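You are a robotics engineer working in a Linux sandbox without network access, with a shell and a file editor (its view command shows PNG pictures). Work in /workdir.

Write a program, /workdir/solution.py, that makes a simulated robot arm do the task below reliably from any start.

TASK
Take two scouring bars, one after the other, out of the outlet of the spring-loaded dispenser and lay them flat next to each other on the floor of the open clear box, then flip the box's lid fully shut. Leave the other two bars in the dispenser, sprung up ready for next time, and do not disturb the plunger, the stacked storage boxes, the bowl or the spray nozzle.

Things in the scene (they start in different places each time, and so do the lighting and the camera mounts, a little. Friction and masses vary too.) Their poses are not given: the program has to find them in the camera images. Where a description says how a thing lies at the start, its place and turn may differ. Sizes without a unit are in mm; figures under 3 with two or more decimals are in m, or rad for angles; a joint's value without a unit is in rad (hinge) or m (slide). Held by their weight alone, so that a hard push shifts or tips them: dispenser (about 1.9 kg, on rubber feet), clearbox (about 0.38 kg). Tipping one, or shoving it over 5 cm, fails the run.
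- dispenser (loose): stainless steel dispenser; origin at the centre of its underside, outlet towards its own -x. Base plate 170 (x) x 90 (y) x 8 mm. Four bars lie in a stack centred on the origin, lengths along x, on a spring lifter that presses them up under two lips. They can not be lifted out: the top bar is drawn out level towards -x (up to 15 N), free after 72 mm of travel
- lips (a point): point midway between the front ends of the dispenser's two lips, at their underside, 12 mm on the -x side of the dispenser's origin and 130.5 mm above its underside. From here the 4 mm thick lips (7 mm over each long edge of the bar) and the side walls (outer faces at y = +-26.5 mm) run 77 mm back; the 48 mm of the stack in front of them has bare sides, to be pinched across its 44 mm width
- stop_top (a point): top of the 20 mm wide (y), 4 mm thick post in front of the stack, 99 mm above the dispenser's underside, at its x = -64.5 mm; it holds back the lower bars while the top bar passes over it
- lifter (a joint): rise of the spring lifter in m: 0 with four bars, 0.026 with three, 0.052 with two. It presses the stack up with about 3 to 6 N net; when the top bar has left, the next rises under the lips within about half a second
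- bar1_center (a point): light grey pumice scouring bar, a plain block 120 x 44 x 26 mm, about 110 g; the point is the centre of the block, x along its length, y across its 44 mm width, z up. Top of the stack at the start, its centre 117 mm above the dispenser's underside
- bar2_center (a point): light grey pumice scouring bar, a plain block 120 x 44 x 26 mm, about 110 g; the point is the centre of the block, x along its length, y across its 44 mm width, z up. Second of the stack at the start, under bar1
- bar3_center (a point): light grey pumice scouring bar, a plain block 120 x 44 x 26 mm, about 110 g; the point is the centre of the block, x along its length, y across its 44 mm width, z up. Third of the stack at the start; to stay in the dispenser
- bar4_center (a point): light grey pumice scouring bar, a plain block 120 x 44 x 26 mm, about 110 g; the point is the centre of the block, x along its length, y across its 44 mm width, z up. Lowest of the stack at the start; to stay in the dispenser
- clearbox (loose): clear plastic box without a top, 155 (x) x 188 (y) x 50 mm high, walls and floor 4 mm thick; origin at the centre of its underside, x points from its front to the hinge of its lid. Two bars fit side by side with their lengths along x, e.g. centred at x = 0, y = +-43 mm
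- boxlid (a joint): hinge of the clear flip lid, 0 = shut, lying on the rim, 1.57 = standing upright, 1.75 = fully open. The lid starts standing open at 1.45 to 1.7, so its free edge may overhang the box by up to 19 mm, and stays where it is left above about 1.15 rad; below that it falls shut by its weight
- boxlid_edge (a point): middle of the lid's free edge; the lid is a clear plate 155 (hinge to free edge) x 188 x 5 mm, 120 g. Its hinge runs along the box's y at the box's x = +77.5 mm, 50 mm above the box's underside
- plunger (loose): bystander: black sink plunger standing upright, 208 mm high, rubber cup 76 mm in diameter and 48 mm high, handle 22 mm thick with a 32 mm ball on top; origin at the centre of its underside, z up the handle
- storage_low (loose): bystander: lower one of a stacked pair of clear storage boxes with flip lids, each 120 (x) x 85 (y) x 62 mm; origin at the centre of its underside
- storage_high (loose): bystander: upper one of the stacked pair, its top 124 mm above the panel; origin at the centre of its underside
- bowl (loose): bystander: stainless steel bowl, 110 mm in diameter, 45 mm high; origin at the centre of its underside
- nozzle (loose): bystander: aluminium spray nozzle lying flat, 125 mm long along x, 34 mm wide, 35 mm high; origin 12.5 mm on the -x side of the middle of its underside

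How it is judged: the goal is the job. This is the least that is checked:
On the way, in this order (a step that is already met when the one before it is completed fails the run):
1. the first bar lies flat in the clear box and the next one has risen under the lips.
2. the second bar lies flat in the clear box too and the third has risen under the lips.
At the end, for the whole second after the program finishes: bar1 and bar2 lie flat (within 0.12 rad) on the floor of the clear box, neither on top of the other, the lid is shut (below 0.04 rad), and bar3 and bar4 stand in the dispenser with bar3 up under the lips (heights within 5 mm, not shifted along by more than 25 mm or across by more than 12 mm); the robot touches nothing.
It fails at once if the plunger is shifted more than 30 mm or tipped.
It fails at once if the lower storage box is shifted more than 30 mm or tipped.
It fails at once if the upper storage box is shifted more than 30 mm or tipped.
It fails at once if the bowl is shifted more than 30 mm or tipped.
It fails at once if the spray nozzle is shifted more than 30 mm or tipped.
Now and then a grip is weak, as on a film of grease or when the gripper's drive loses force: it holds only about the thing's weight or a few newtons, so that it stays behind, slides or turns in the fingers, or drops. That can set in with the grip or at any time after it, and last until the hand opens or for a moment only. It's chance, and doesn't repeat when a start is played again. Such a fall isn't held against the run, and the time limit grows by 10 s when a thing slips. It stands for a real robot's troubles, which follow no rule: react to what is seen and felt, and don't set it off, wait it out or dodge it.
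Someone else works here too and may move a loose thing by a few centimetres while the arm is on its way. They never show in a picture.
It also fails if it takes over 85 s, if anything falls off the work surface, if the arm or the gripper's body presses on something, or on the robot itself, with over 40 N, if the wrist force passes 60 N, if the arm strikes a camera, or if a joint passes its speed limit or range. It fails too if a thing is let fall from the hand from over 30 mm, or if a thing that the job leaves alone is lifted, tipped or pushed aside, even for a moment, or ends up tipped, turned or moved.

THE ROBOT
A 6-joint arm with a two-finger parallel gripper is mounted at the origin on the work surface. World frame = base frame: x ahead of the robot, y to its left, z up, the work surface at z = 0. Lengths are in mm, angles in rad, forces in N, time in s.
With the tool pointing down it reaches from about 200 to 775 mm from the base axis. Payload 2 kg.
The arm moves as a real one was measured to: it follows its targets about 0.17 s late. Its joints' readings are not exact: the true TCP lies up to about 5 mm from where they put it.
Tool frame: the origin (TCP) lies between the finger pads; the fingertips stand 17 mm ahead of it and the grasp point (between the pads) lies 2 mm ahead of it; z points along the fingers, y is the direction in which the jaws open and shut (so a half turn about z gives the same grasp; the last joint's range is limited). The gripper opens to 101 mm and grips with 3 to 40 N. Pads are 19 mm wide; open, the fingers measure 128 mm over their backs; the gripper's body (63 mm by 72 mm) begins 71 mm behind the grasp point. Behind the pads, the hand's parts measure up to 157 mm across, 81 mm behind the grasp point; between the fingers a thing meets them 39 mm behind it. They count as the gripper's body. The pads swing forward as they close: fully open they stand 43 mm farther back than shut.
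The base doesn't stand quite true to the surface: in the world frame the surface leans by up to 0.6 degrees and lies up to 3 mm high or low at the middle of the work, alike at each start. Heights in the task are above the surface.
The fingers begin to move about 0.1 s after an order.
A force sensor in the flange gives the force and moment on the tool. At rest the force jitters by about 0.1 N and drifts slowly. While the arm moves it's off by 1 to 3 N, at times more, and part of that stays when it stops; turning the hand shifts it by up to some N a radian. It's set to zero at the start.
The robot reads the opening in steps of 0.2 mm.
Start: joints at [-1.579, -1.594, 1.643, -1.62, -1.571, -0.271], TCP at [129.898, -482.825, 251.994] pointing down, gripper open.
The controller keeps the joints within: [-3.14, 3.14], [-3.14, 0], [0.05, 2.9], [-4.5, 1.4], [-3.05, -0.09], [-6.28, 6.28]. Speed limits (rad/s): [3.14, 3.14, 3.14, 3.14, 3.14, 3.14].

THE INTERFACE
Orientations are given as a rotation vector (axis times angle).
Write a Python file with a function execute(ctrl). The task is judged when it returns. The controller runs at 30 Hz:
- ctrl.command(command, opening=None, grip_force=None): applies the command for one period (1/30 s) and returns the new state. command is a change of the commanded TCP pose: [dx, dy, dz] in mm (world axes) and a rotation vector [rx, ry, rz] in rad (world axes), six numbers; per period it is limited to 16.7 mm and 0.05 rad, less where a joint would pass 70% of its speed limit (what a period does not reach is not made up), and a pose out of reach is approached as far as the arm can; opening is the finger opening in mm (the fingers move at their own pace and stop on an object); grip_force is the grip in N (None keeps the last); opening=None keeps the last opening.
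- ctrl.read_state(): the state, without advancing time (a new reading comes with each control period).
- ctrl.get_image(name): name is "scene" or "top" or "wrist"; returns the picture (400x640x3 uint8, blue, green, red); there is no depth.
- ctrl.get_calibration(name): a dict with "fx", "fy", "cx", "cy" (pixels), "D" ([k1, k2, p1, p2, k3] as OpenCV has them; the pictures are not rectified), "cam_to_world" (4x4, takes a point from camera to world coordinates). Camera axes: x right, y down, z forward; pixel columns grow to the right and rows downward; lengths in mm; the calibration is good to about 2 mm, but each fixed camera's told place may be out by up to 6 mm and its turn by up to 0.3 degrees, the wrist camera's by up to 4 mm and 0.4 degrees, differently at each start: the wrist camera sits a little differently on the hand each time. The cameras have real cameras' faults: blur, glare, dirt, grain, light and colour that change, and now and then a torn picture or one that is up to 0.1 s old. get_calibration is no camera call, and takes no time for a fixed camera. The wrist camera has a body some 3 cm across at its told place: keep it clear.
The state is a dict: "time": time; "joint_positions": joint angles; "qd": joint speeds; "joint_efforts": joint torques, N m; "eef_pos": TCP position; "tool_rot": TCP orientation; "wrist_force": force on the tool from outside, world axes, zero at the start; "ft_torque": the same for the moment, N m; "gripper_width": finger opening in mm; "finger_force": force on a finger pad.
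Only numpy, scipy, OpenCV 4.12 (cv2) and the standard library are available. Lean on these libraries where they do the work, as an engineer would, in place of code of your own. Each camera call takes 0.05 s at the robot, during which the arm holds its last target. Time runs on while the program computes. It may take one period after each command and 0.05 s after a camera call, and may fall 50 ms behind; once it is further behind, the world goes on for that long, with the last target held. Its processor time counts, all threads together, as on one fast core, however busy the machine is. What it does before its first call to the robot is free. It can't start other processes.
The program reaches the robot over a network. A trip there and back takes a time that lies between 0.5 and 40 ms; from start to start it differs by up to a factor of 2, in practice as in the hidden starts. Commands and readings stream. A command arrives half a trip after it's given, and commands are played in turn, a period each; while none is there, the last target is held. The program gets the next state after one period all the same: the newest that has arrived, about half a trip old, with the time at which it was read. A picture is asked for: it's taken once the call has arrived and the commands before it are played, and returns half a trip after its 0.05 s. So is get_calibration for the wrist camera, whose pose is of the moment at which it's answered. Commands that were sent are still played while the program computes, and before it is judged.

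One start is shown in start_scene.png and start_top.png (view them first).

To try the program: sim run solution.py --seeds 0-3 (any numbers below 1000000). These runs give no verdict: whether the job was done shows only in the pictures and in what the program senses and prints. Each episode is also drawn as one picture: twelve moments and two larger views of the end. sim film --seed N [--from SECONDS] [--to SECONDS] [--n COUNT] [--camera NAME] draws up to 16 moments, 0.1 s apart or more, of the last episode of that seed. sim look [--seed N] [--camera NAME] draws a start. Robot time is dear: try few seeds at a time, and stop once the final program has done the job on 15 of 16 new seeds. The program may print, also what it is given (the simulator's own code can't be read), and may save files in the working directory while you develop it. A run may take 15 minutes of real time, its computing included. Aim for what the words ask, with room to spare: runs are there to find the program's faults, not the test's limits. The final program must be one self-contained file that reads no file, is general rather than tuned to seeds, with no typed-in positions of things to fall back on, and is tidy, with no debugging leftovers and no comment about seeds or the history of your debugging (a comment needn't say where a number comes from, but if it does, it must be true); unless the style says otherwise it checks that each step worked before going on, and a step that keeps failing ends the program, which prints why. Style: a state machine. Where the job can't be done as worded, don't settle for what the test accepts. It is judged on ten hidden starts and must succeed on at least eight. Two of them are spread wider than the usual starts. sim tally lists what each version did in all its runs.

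View /workdir/start_scene.png

View /workdir/start_top.png

```bash
cd /workdir; ls -la; sim --help; sim run --help; sim look --help; sim film --help; nproc; python3 -V
```

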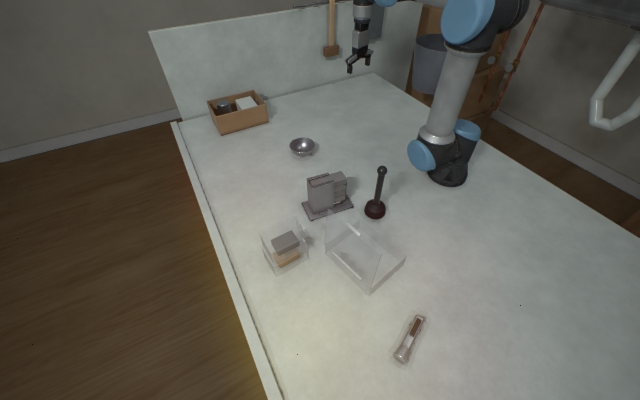

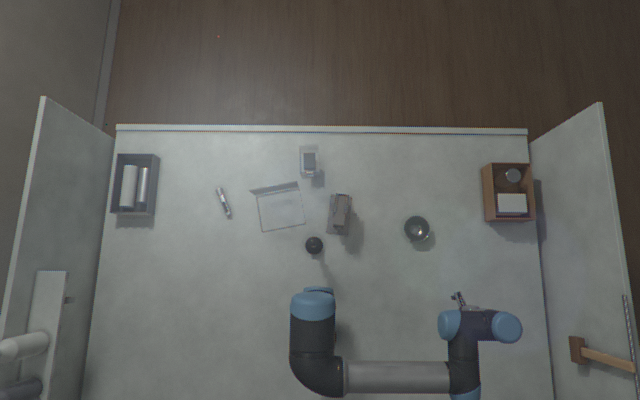

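```text
total 592
drwxr-xr-x  3 agent agent   4096 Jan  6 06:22 .
drwxr-xr-x 23 root  root    4096 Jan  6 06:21 ..
drwxr-xr-x  2 agent agent   4096 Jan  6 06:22 pics
-rw-r--r--  1 agent agent 254442 Jan  1  1970 start_scene.png
-rw-r--r--  1 agent agent 331933 Jan  1  1970 start_top.png
usage: sim [-h] {run,look,film,tally} ...

positional arguments:
  {run,look,film,tally}

options:
  -h, --help            show this help message and exit
usage: sim run [-h] [--seeds SEEDS] [--film] program

positional arguments:
  program

options:
  -h, --help     show this help message and exit
  --seeds SEEDS
  --film
usage: sim look [-h] [--seed SEED] [--camera CAMERA]

options:
  -h, --help       show this help message and exit
  --seed SEED
  --camera CAMERA
usage: sim film [-h] [--seed SEED] [--from START] [--to STOP] [--n N]
                [--camera CAMERA]

options:
  -h, --help       show this help message and exit
  --seed SEED
  --from START
  --to STOP
  --n N
  --camera CAMERA
4
Python 3.13.15
```

```bash
cd /workdir; for s in 1 2 3 4 5 6 7 8; do sim look --seed $s --camera top;  sim look --seed $s --camera scene; done; sim look --seed 1 --camera wrist; ls pics; python3 -c "import cv2,scipy,numpy;print(cv2.__version__,scipy.__version__,numpy.__version__)"; pip list 2>/dev/null
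```

```text
picture: /workdir/pics/look_1.png
picture: /workdir/pics/look_2.png
picture: /workdir/pics/look_3.png
picture: /workdir/pics/look_4.png
picture: /workdir/pics/look_5.png
picture: /workdir/pics/look_6.png
picture: /workdir/pics/look_7.png
picture: /workdir/pics/look_8.png
picture: /workdir/pics/look_9.png
picture: /workdir/pics/look_10.png
picture: /workdir/pics/look_11.png
picture: /workdir/pics/look_12.png
picture: /workdir/pics/look_13.png
picture: /workdir/pics/look_14.png
picture: /workdir/pics/look_15.png
picture: /workdir/pics/look_16.png
picture: /workdir/pics/look_17.png
look_1.png
look_10.png
look_11.png
look_12.png
look_13.png
look_14.png
look_15.png
look_16.png
look_17.png
look_2.png
look_3.png
look_4.png
look_5.png
look_6.png
look_7.png
look_8.png
look_9.png
4.12.0 1.16.1 2.3.5
```

```bash
cd /workdir; python3 -c "
import cv2,numpy as np
t=[cv2.imread(f'pics/look_{i}.png') for i in range(1,17)]
print(t[0].shape)
f=lambda L:np.vstack([np.hstack(L[i:i+2]) for i in range(0,8,2)])
cv2.imwrite('tops.png',f(t[0::2]));cv2.imwrite('scenes.png',f(t[1::2]))"
```

View /workdir/tops.png

View /workdir/scenes.png

View /workdir/pics/look_17.png

```text
(400, 640, 3)
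```

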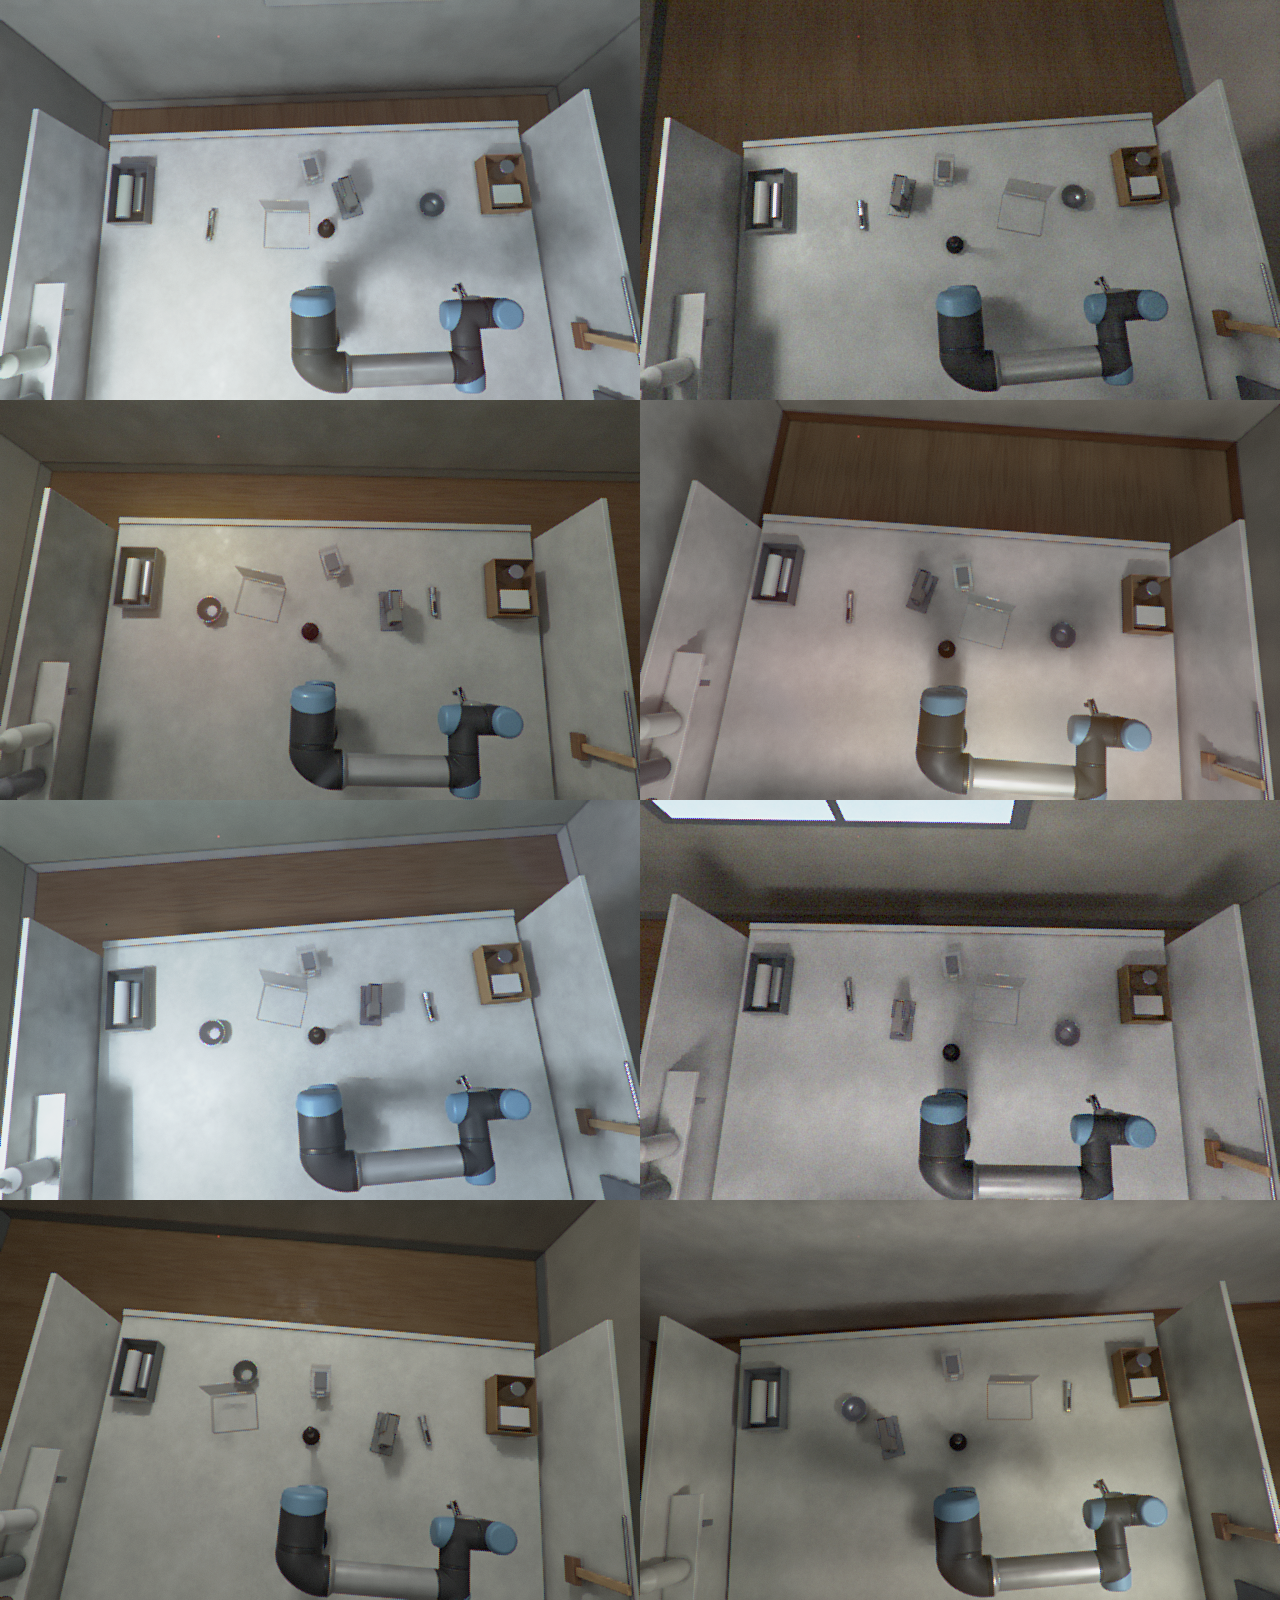

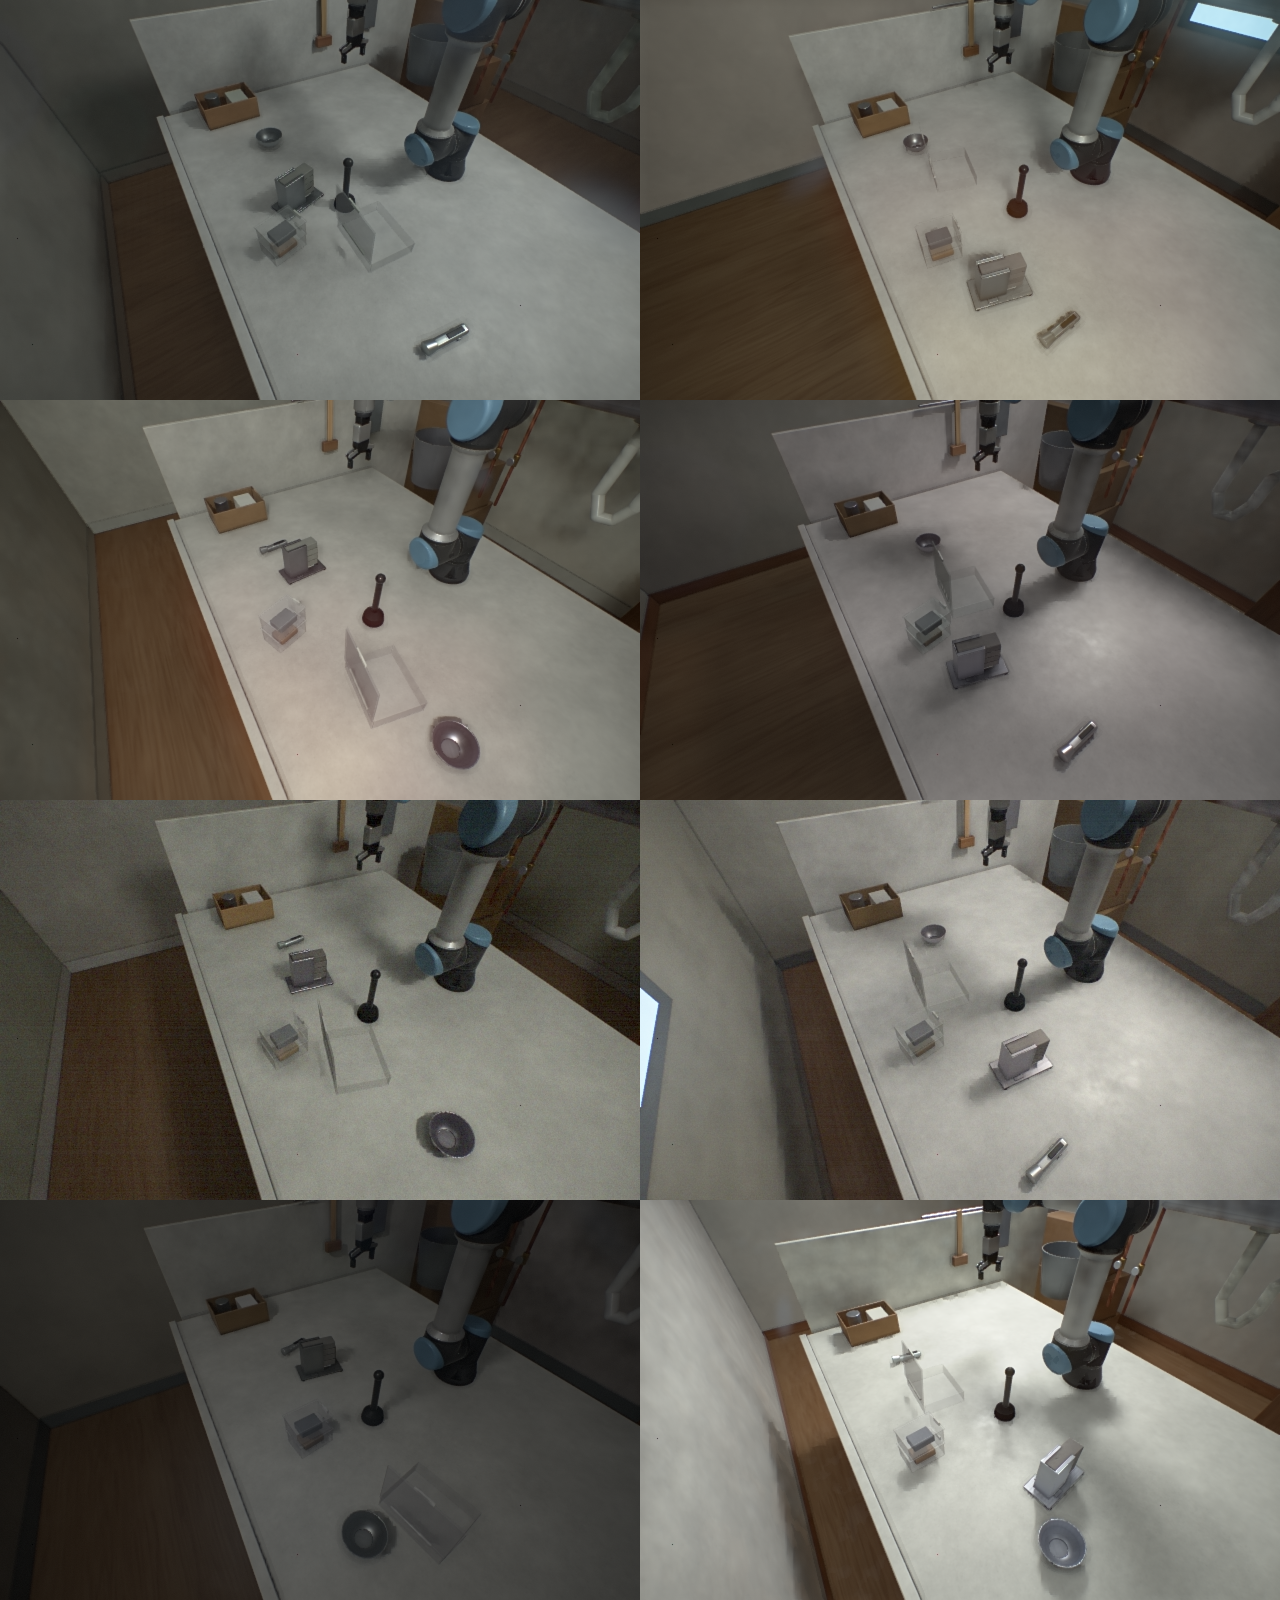

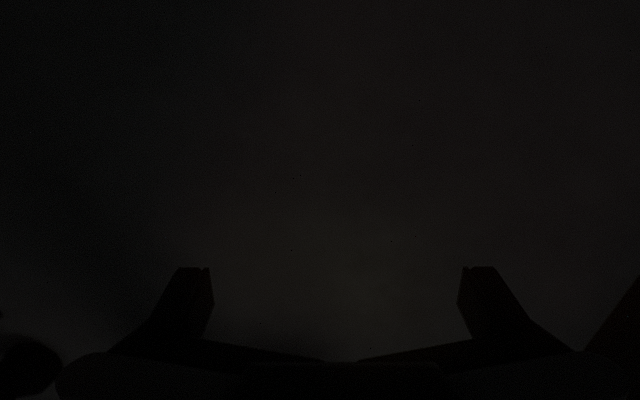

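```bash
cd /workdir; mkdir -p d; cat > probe.py <<'E'
import numpy as np, cv2, pickle, time, os
from scipy.spatial.transform import Rotation as Rot
np.set_printoptions(precision=3,suppress=True,linewidth=150)
def execute(ctrl):
    s=ctrl.read_state(); print(s)
    out=[]
    def snap(n):
        im=ctrl.get_image(n); c=ctrl.get_calibration(n); out.append((n,im,c,ctrl.read_state())); return c
    for n in ['top','scene','wrist','top','scene','top','scene']:
        c=snap(n)
        if len(out)<4: print(n,c)
    p=np.array(s['eef_pos'],float); R=Rot.from_rotvec(s['tool_rot'])
    T=np.eye(4);T[:3,:3]=R.as_matrix();T[:3,3]=p
    print(np.linalg.inv(T)@np.array(out[2][2]['cam_to_world']))
    R0=R
    def go(p1,R1,T):
        nonlocal p,R
        n=int(T*30); d=(R1*R.inv()).as_rotvec(); dp=np.array(p1)-p; u0=0
        for i in range(1,n+1):
            u=i/n;u=u*u*(3-2*u); ctrl.command(np.r_[dp*(u-u0),d*(u-u0)]);u0=u
        for i in range(12): s=ctrl.command(np.zeros(6))
        p=np.array(p1,float);R=R1
        print(s['time'],s['eef_pos'],s['tool_rot'],s['joint_positions'],s['wrist_force'])
    D=lambda a:Rot.from_euler('z',a)*Rot.from_rotvec([np.pi,0,0])
    go([300,-380,330],R,1.5); snap('wrist')
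    for y in (-250,-100,100,250):
        go([430,y,330],Rot.from_euler('z',0.27+np.pi/2*0)*R0,1.5); snap('wrist');snap('wrist')
    snap('top');snap('scene')
    pickle.dump(out,open(f'd/p{int(time.time()*1000)}.pkl','wb'))
E
sim run probe.py --seeds 1; ls d
```

```text
seed 1: ran (11.76 s)
  peaks (forces smoothed over 0.04 s; joint_speed as a share of its limit): {'wrist_N': 0.51, 'joint_speed': 0.15}
  printed:
    {'time': 0.0, 'joint_positions': array([-1.579, -1.594,  1.643, -1.62 , -1.571, -0.271]), 'qd': array([-0.   ,  0.   , -0.001,  0.001,  0.001,  0.001]), 'joint_efforts': array([  0.012, -21.316, -22.49 ,  -2.437,   0.027,   0.037]), 'eef_pos': array([ 129.9  , -482.824,  251.994]), 'tool_rot': array([ 2.493, -1.911, -0.   ]), 'wrist_force': array([0., 0., 0.]), 'ft_torque': array([0.009, 0.006, 0.004]), 'finger_force': 0.0, 'gripper_width': 100.794}
    top {'fx': 366.18, 'fy': 366.23, 'cx': 321.49, 'cy': 195.12, 'D': array([-0.033,  0.037,  0.   , -0.   , -0.013]), 'cam_to_world': array([[  -0.036,   -0.976,    0.217,  236.601],
           [  -0.999,    0.038,    0.008,  -25.84 ],
           [  -0.016,   -0.217,   -0.976, 1565.892],
           [   0.   ,    0.   ,    0.   ,    1.   ]])}
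    scene {'fx': 293.11111111111114, 'fy': 293.11111111111114, 'cx': 323.3666666666667, 'cy': 195.91111111111113, 'D': array([0., 0., 0., 0., 0.]), 'cam_to_world': array([[ -0.862,   0.367,  -0.35 , 851.582],
           [  0.507,   0.639,  -0.578, 499.894],
           [  0.011,  -0.676,  -0.737, 765.928],
           [  0.   ,   0.   ,   0.   ,   1.   ]])}
    wrist {'fx': 391.36, 'fy': 390.91, 'cx': 322.73, 'cy': 199.64, 'D': array([-0.055,  0.06 ,  0.   ,  0.001, -0.02 ]), 'cam_to_world': array([[  -0.966,   -0.236,   -0.11 ,  162.612],
           [  -0.26 ,    0.874,    0.41 , -575.076],
           [  -0.001,    0.424,   -0.906,  407.776],
           [   0.   ,    0.   ,    0.   ,    1.   ]])}
    [[   0.      -0.906   -0.424   97.583]
     [   1.       0.      -0.001   -7.624]
     [   0.001   -0.424    0.906 -155.782]
     [   0.       0.       0.       1.   ]]
    2.2667 [ 299.93  -380.046  329.968] [ 2.493 -1.911  0.   ] [-1.183 -1.623  1.472 -1.42  -1.571  0.125] [-0.125 -0.225 -0.061]
    4.225 [ 429.946 -250.055  330.   ] [ 2.728 -1.558  0.   ] [-0.8   -1.591  1.441 -1.421 -1.571  0.239] [ 0.4    0.588 -0.317]
    6.2333 [ 429.999 -100.061  330.003] [ 2.728 -1.558  0.   ] [-0.537 -1.727  1.564 -1.408 -1.571  0.501] [ 0.652  0.54  -0.281]
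    8.2417 [429.999  99.918 329.997] [ 2.728 -1.558 -0.   ] [-0.08  -1.727  1.564 -1.408 -1.571  0.958] [0.602 0.239 0.322]
    10.25 [429.996 249.936 329.993] [ 2.728 -1.558 -0.   ] [ 0.254 -1.591  1.441 -1.421 -1.571  1.292] [ 0.762  0.057 -0.033]
seed 1 drawn, picture: /workdir/pics/film_1_1.png
1 run
p1799216715477.pkl
```

```bash
cd /workdir; python3 -c "
import cv2,numpy as np,pickle,glob
o=pickle.load(open(glob.glob('d/p*')[0],'rb'))
L=[x[1] for x in o if x[0]=='wrist']
print([x.mean() for x in L])
L=[L[i] for i in (0,1,3,5,7,9)]
cv2.imwrite('v.png',np.vstack([np.hstack(L[i:i+2]) for i in range(0,6,2)]))"
```

View /workdir/v.png

View /workdir/pics/film_1_1.png

```text
[np.float64(17.963313802083334), np.float64(20.933052083333333), np.float64(16.105609375), np.float64(16.366455729166667), np.float64(21.493122395833332), np.float64(15.175712239583333), np.float64(18.864595052083335), np.float64(17.5053828125), np.float64(18.684276041666667), np.float64(18.681076822916665)]
```

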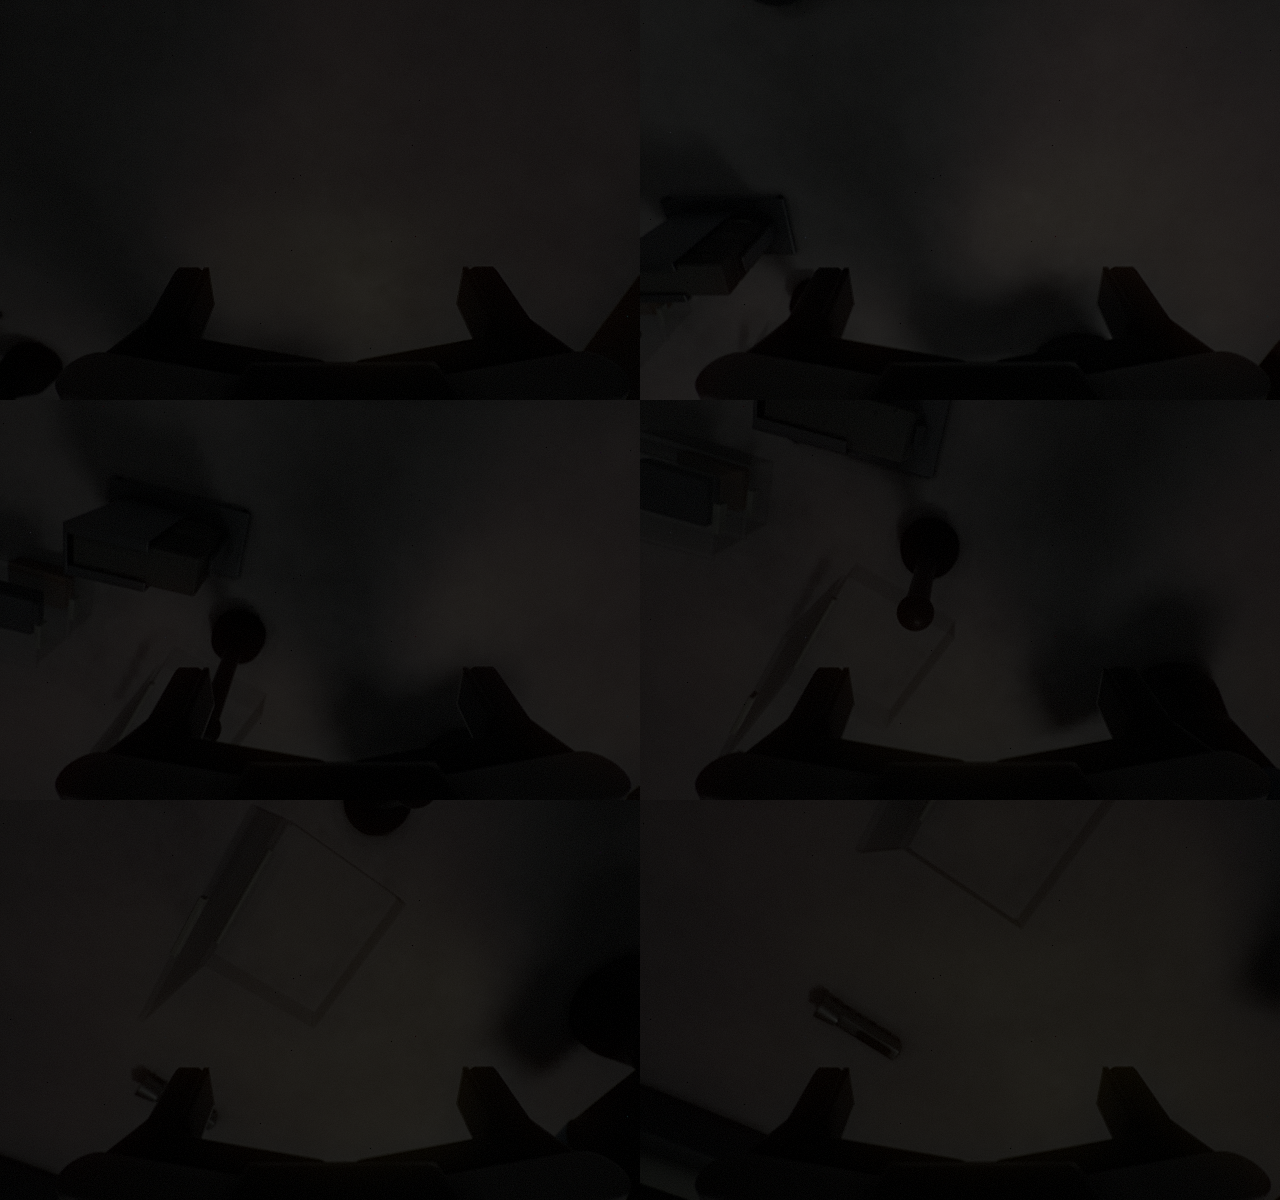

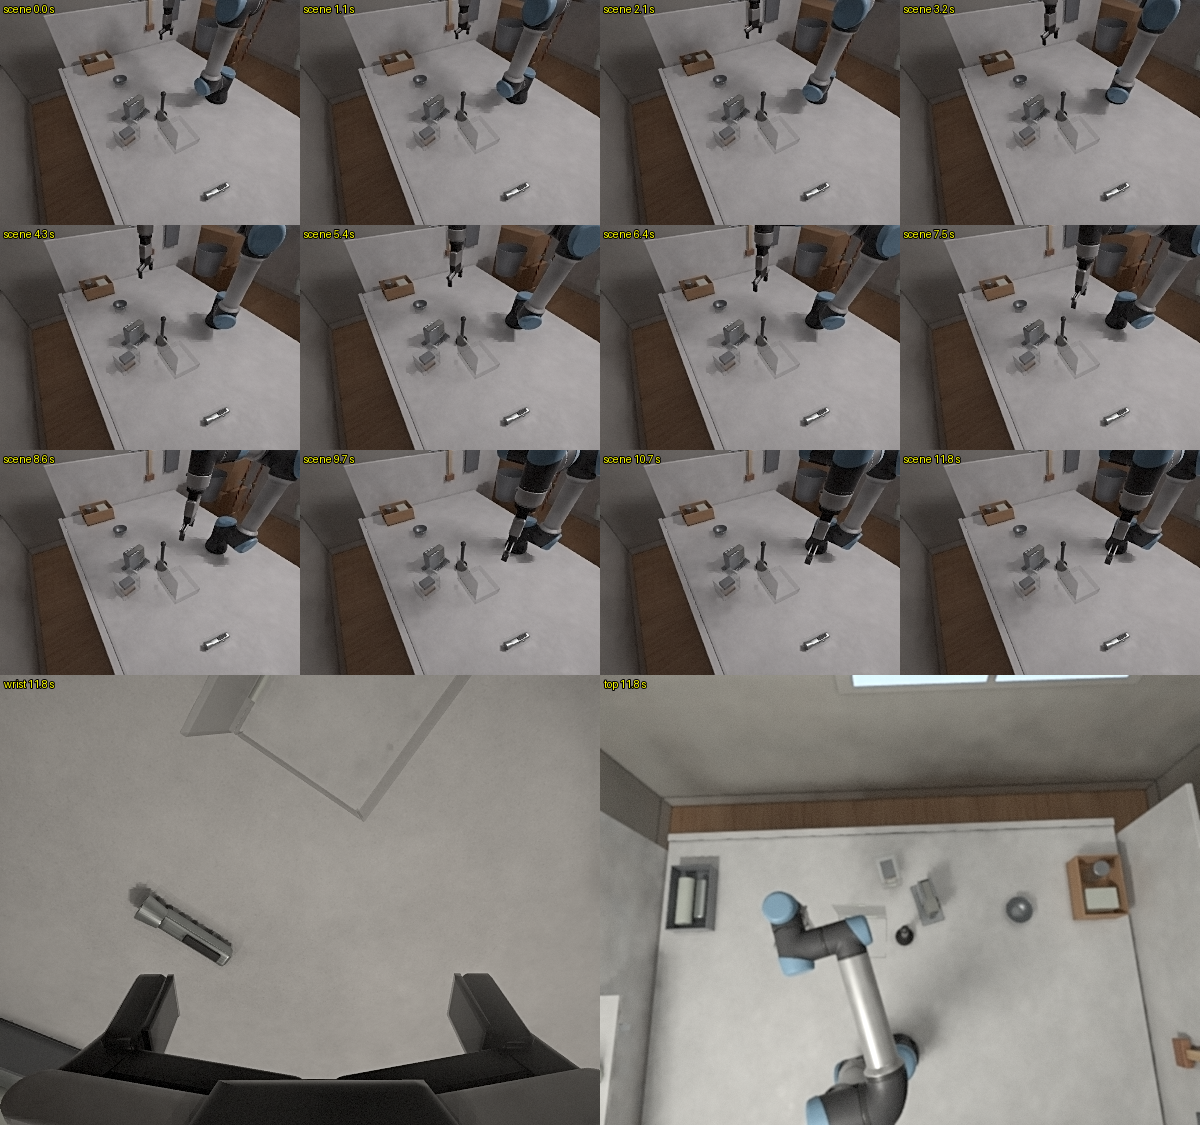

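```bash
cd /workdir; python3 -c "
import cv2,numpy as np,pickle,glob
o=pickle.load(open(glob.glob('d/p*')[0],'rb'))
L=[x[1].astype(np.float32) for x in o if x[0]=='wrist']
L=[(L[i]+L[i+1])/2 for i in (2,4,6,8)]
L=[np.clip(x*150/x.mean(),0,255) for x in L]
T=[x[1].astype(np.float32) for x in o if x[0]=='top'][:3];S=[x[1].astype(np.float32) for x in o if x[0]=='scene'][:3]
L+=[cv2.resize(np.mean(T,0)[140:265,230:430],(640,400),interpolation=cv2.INTER_CUBIC),cv2.resize(1.8*np.mean(S,0)[150:275,230:430],(640,400),interpolation=cv2.INTER_CUBIC)]
cv2.imwrite('v.png',np.vstack([np.hstack(L[i:i+2]) for i in range(0,6,2)]))"
for s in 2 3 4 5 6 7 8 9; do sim look --seed $s --camera wrist; done;  python3 -c "
import cv2
for i in range(18,26): print(cv2.imread(f'pics/look_{i}.png').mean())"
```

View /workdir/v.png

```text
picture: /workdir/pics/look_18.png
picture: /workdir/pics/look_19.png
picture: /workdir/pics/look_20.png
picture: /workdir/pics/look_21.png
picture: /workdir/pics/look_22.png
picture: /workdir/pics/look_23.png
picture: /workdir/pics/look_24.png
picture: /workdir/pics/look_25.png
105.517
57.293859375
103.26446875
31.542979166666665
106.14586067708333
67.07192317708333
87.40113932291666
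92.82052473958333
[ WARN:0@0.277] global loadsave.cpp:1063 imwrite_ Unsupported depth image for selected encoder is fallbacked to CV_8U.
```

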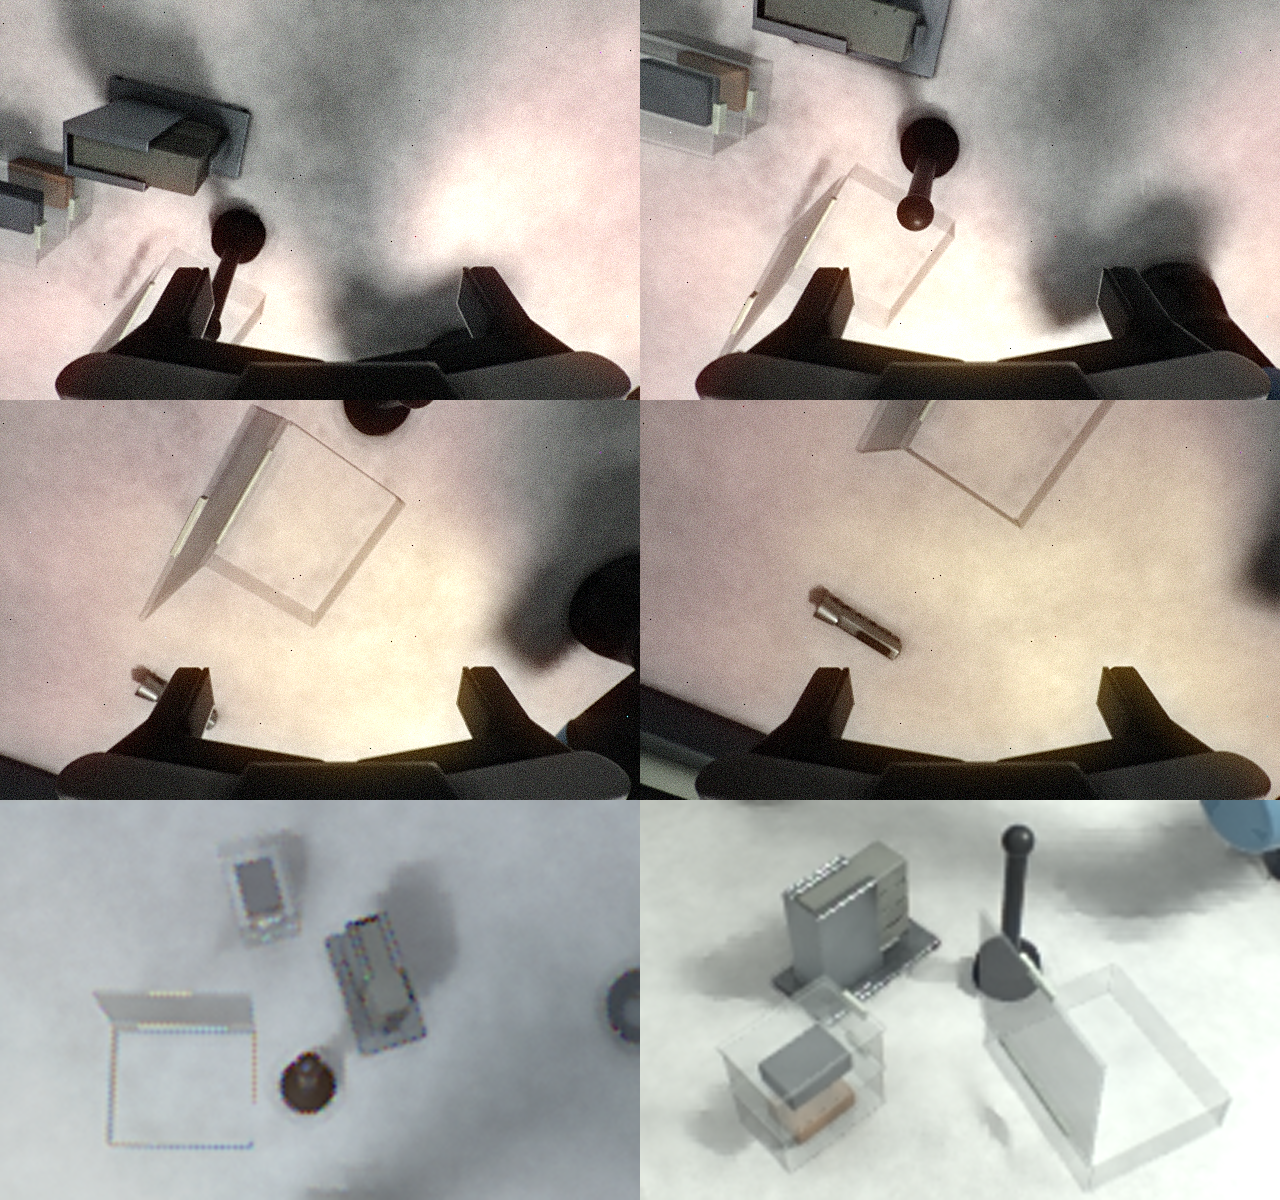

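```bash
cd /workdir; mkdir -p d/fixed; cat > probe2.py <<'E'
import numpy as np, pickle, glob, time
def execute(ctrl):
    out=[]
    for n in ['top','scene']*3+['wrist']:
        out.append((n,ctrl.get_image(n),ctrl.get_calibration(n)))
    f=f'd/fixed/{int(abs(out[0][2]["cam_to_world"][0][3])*1000)}.pkl'
    pickle.dump(out,open(f,'wb')); print(f,[round(o[1].mean()) for o in out])
E
time sim run probe2.py --seeds 0-23 | grep -E "seed.*ran|pkl" | paste - - | tee d/fixed/index.txt
```

```text
seed 0: ran (1.67 s)	    d/fixed/254033.pkl [104, 119, 104, 116, 104, 113, 134]
seed 1: ran (1.67 s)	    d/fixed/236600.pkl [139, 87, 139, 88, 139, 88, 19]
seed 2: ran (1.67 s)	    d/fixed/248048.pkl [98, 99, 98, 100, 98, 99, 106]
seed 3: ran (1.67 s)	    d/fixed/261081.pkl [100, 105, 100, 106, 100, 107, 57]
seed 4: ran (1.67 s)	    d/fixed/237668.pkl [110, 83, 110, 82, 110, 82, 103]
seed 5: ran (1.67 s)	    d/fixed/246523.pkl [138, 90, 138, 89, 138, 89, 19]
seed 6: ran (1.67 s)	    d/fixed/273697.pkl [120, 120, 120, 120, 120, 120, 80]
seed 7: ran (1.67 s)	    d/fixed/233341.pkl [100, 50, 100, 50, 100, 50, 67]
seed 8: ran (1.67 s)	    d/fixed/268539.pkl [103, 137, 102, 137, 102, 136, 87]
seed 9: ran (1.67 s)	    d/fixed/246982.pkl [158, 117, 158, 116, 158, 116, 104]
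seed 10: ran (1.67 s)	    d/fixed/273442.pkl [114, 94, 114, 93, 114, 94, 110]
seed 11: ran (1.67 s)	    d/fixed/243598.pkl [188, 71, 188, 71, 188, 71, 89]
seed 12: ran (1.67 s)	    d/fixed/256165.pkl [113, 111, 113, 111, 113, 111, 21]
seed 13: ran (1.67 s)	    d/fixed/270910.pkl [100, 115, 100, 115, 100, 115, 103]
seed 14: ran (1.67 s)	    d/fixed/267746.pkl [113, 90, 113, 91, 113, 90, 80]
seed 15: ran (1.67 s)	    d/fixed/244037.pkl [100, 57, 100, 57, 100, 57, 119]
seed 16: ran (1.67 s)	    d/fixed/247517.pkl [110, 74, 110, 74, 110, 74, 104]
seed 17: ran (1.67 s)	    d/fixed/274578.pkl [111, 98, 111, 97, 111, 98, 37]
seed 18: ran (1.67 s)	    d/fixed/257265.pkl [174, 70, 174, 71, 174, 70, 35]
seed 19: ran (1.67 s)	    d/fixed/270169.pkl [99, 108, 99, 108, 99, 109, 33]
seed 20: ran (1.67 s)	    d/fixed/268996.pkl [114, 46, 114, 46, 114, 46, 19]
seed 21: ran (1.67 s)	    d/fixed/268405.pkl [111, 51, 111, 51, 111, 51, 19]
seed 22: ran (1.67 s)	    d/fixed/241024.pkl [103, 104, 103, 103, 103, 104, 20]
seed 23: ran (1.67 s)	    d/fixed/259391.pkl [94, 65, 94, 65, 94, 65, 156]

real	1m54.158s
user	0m0.069s
sys	0m0.064s
```

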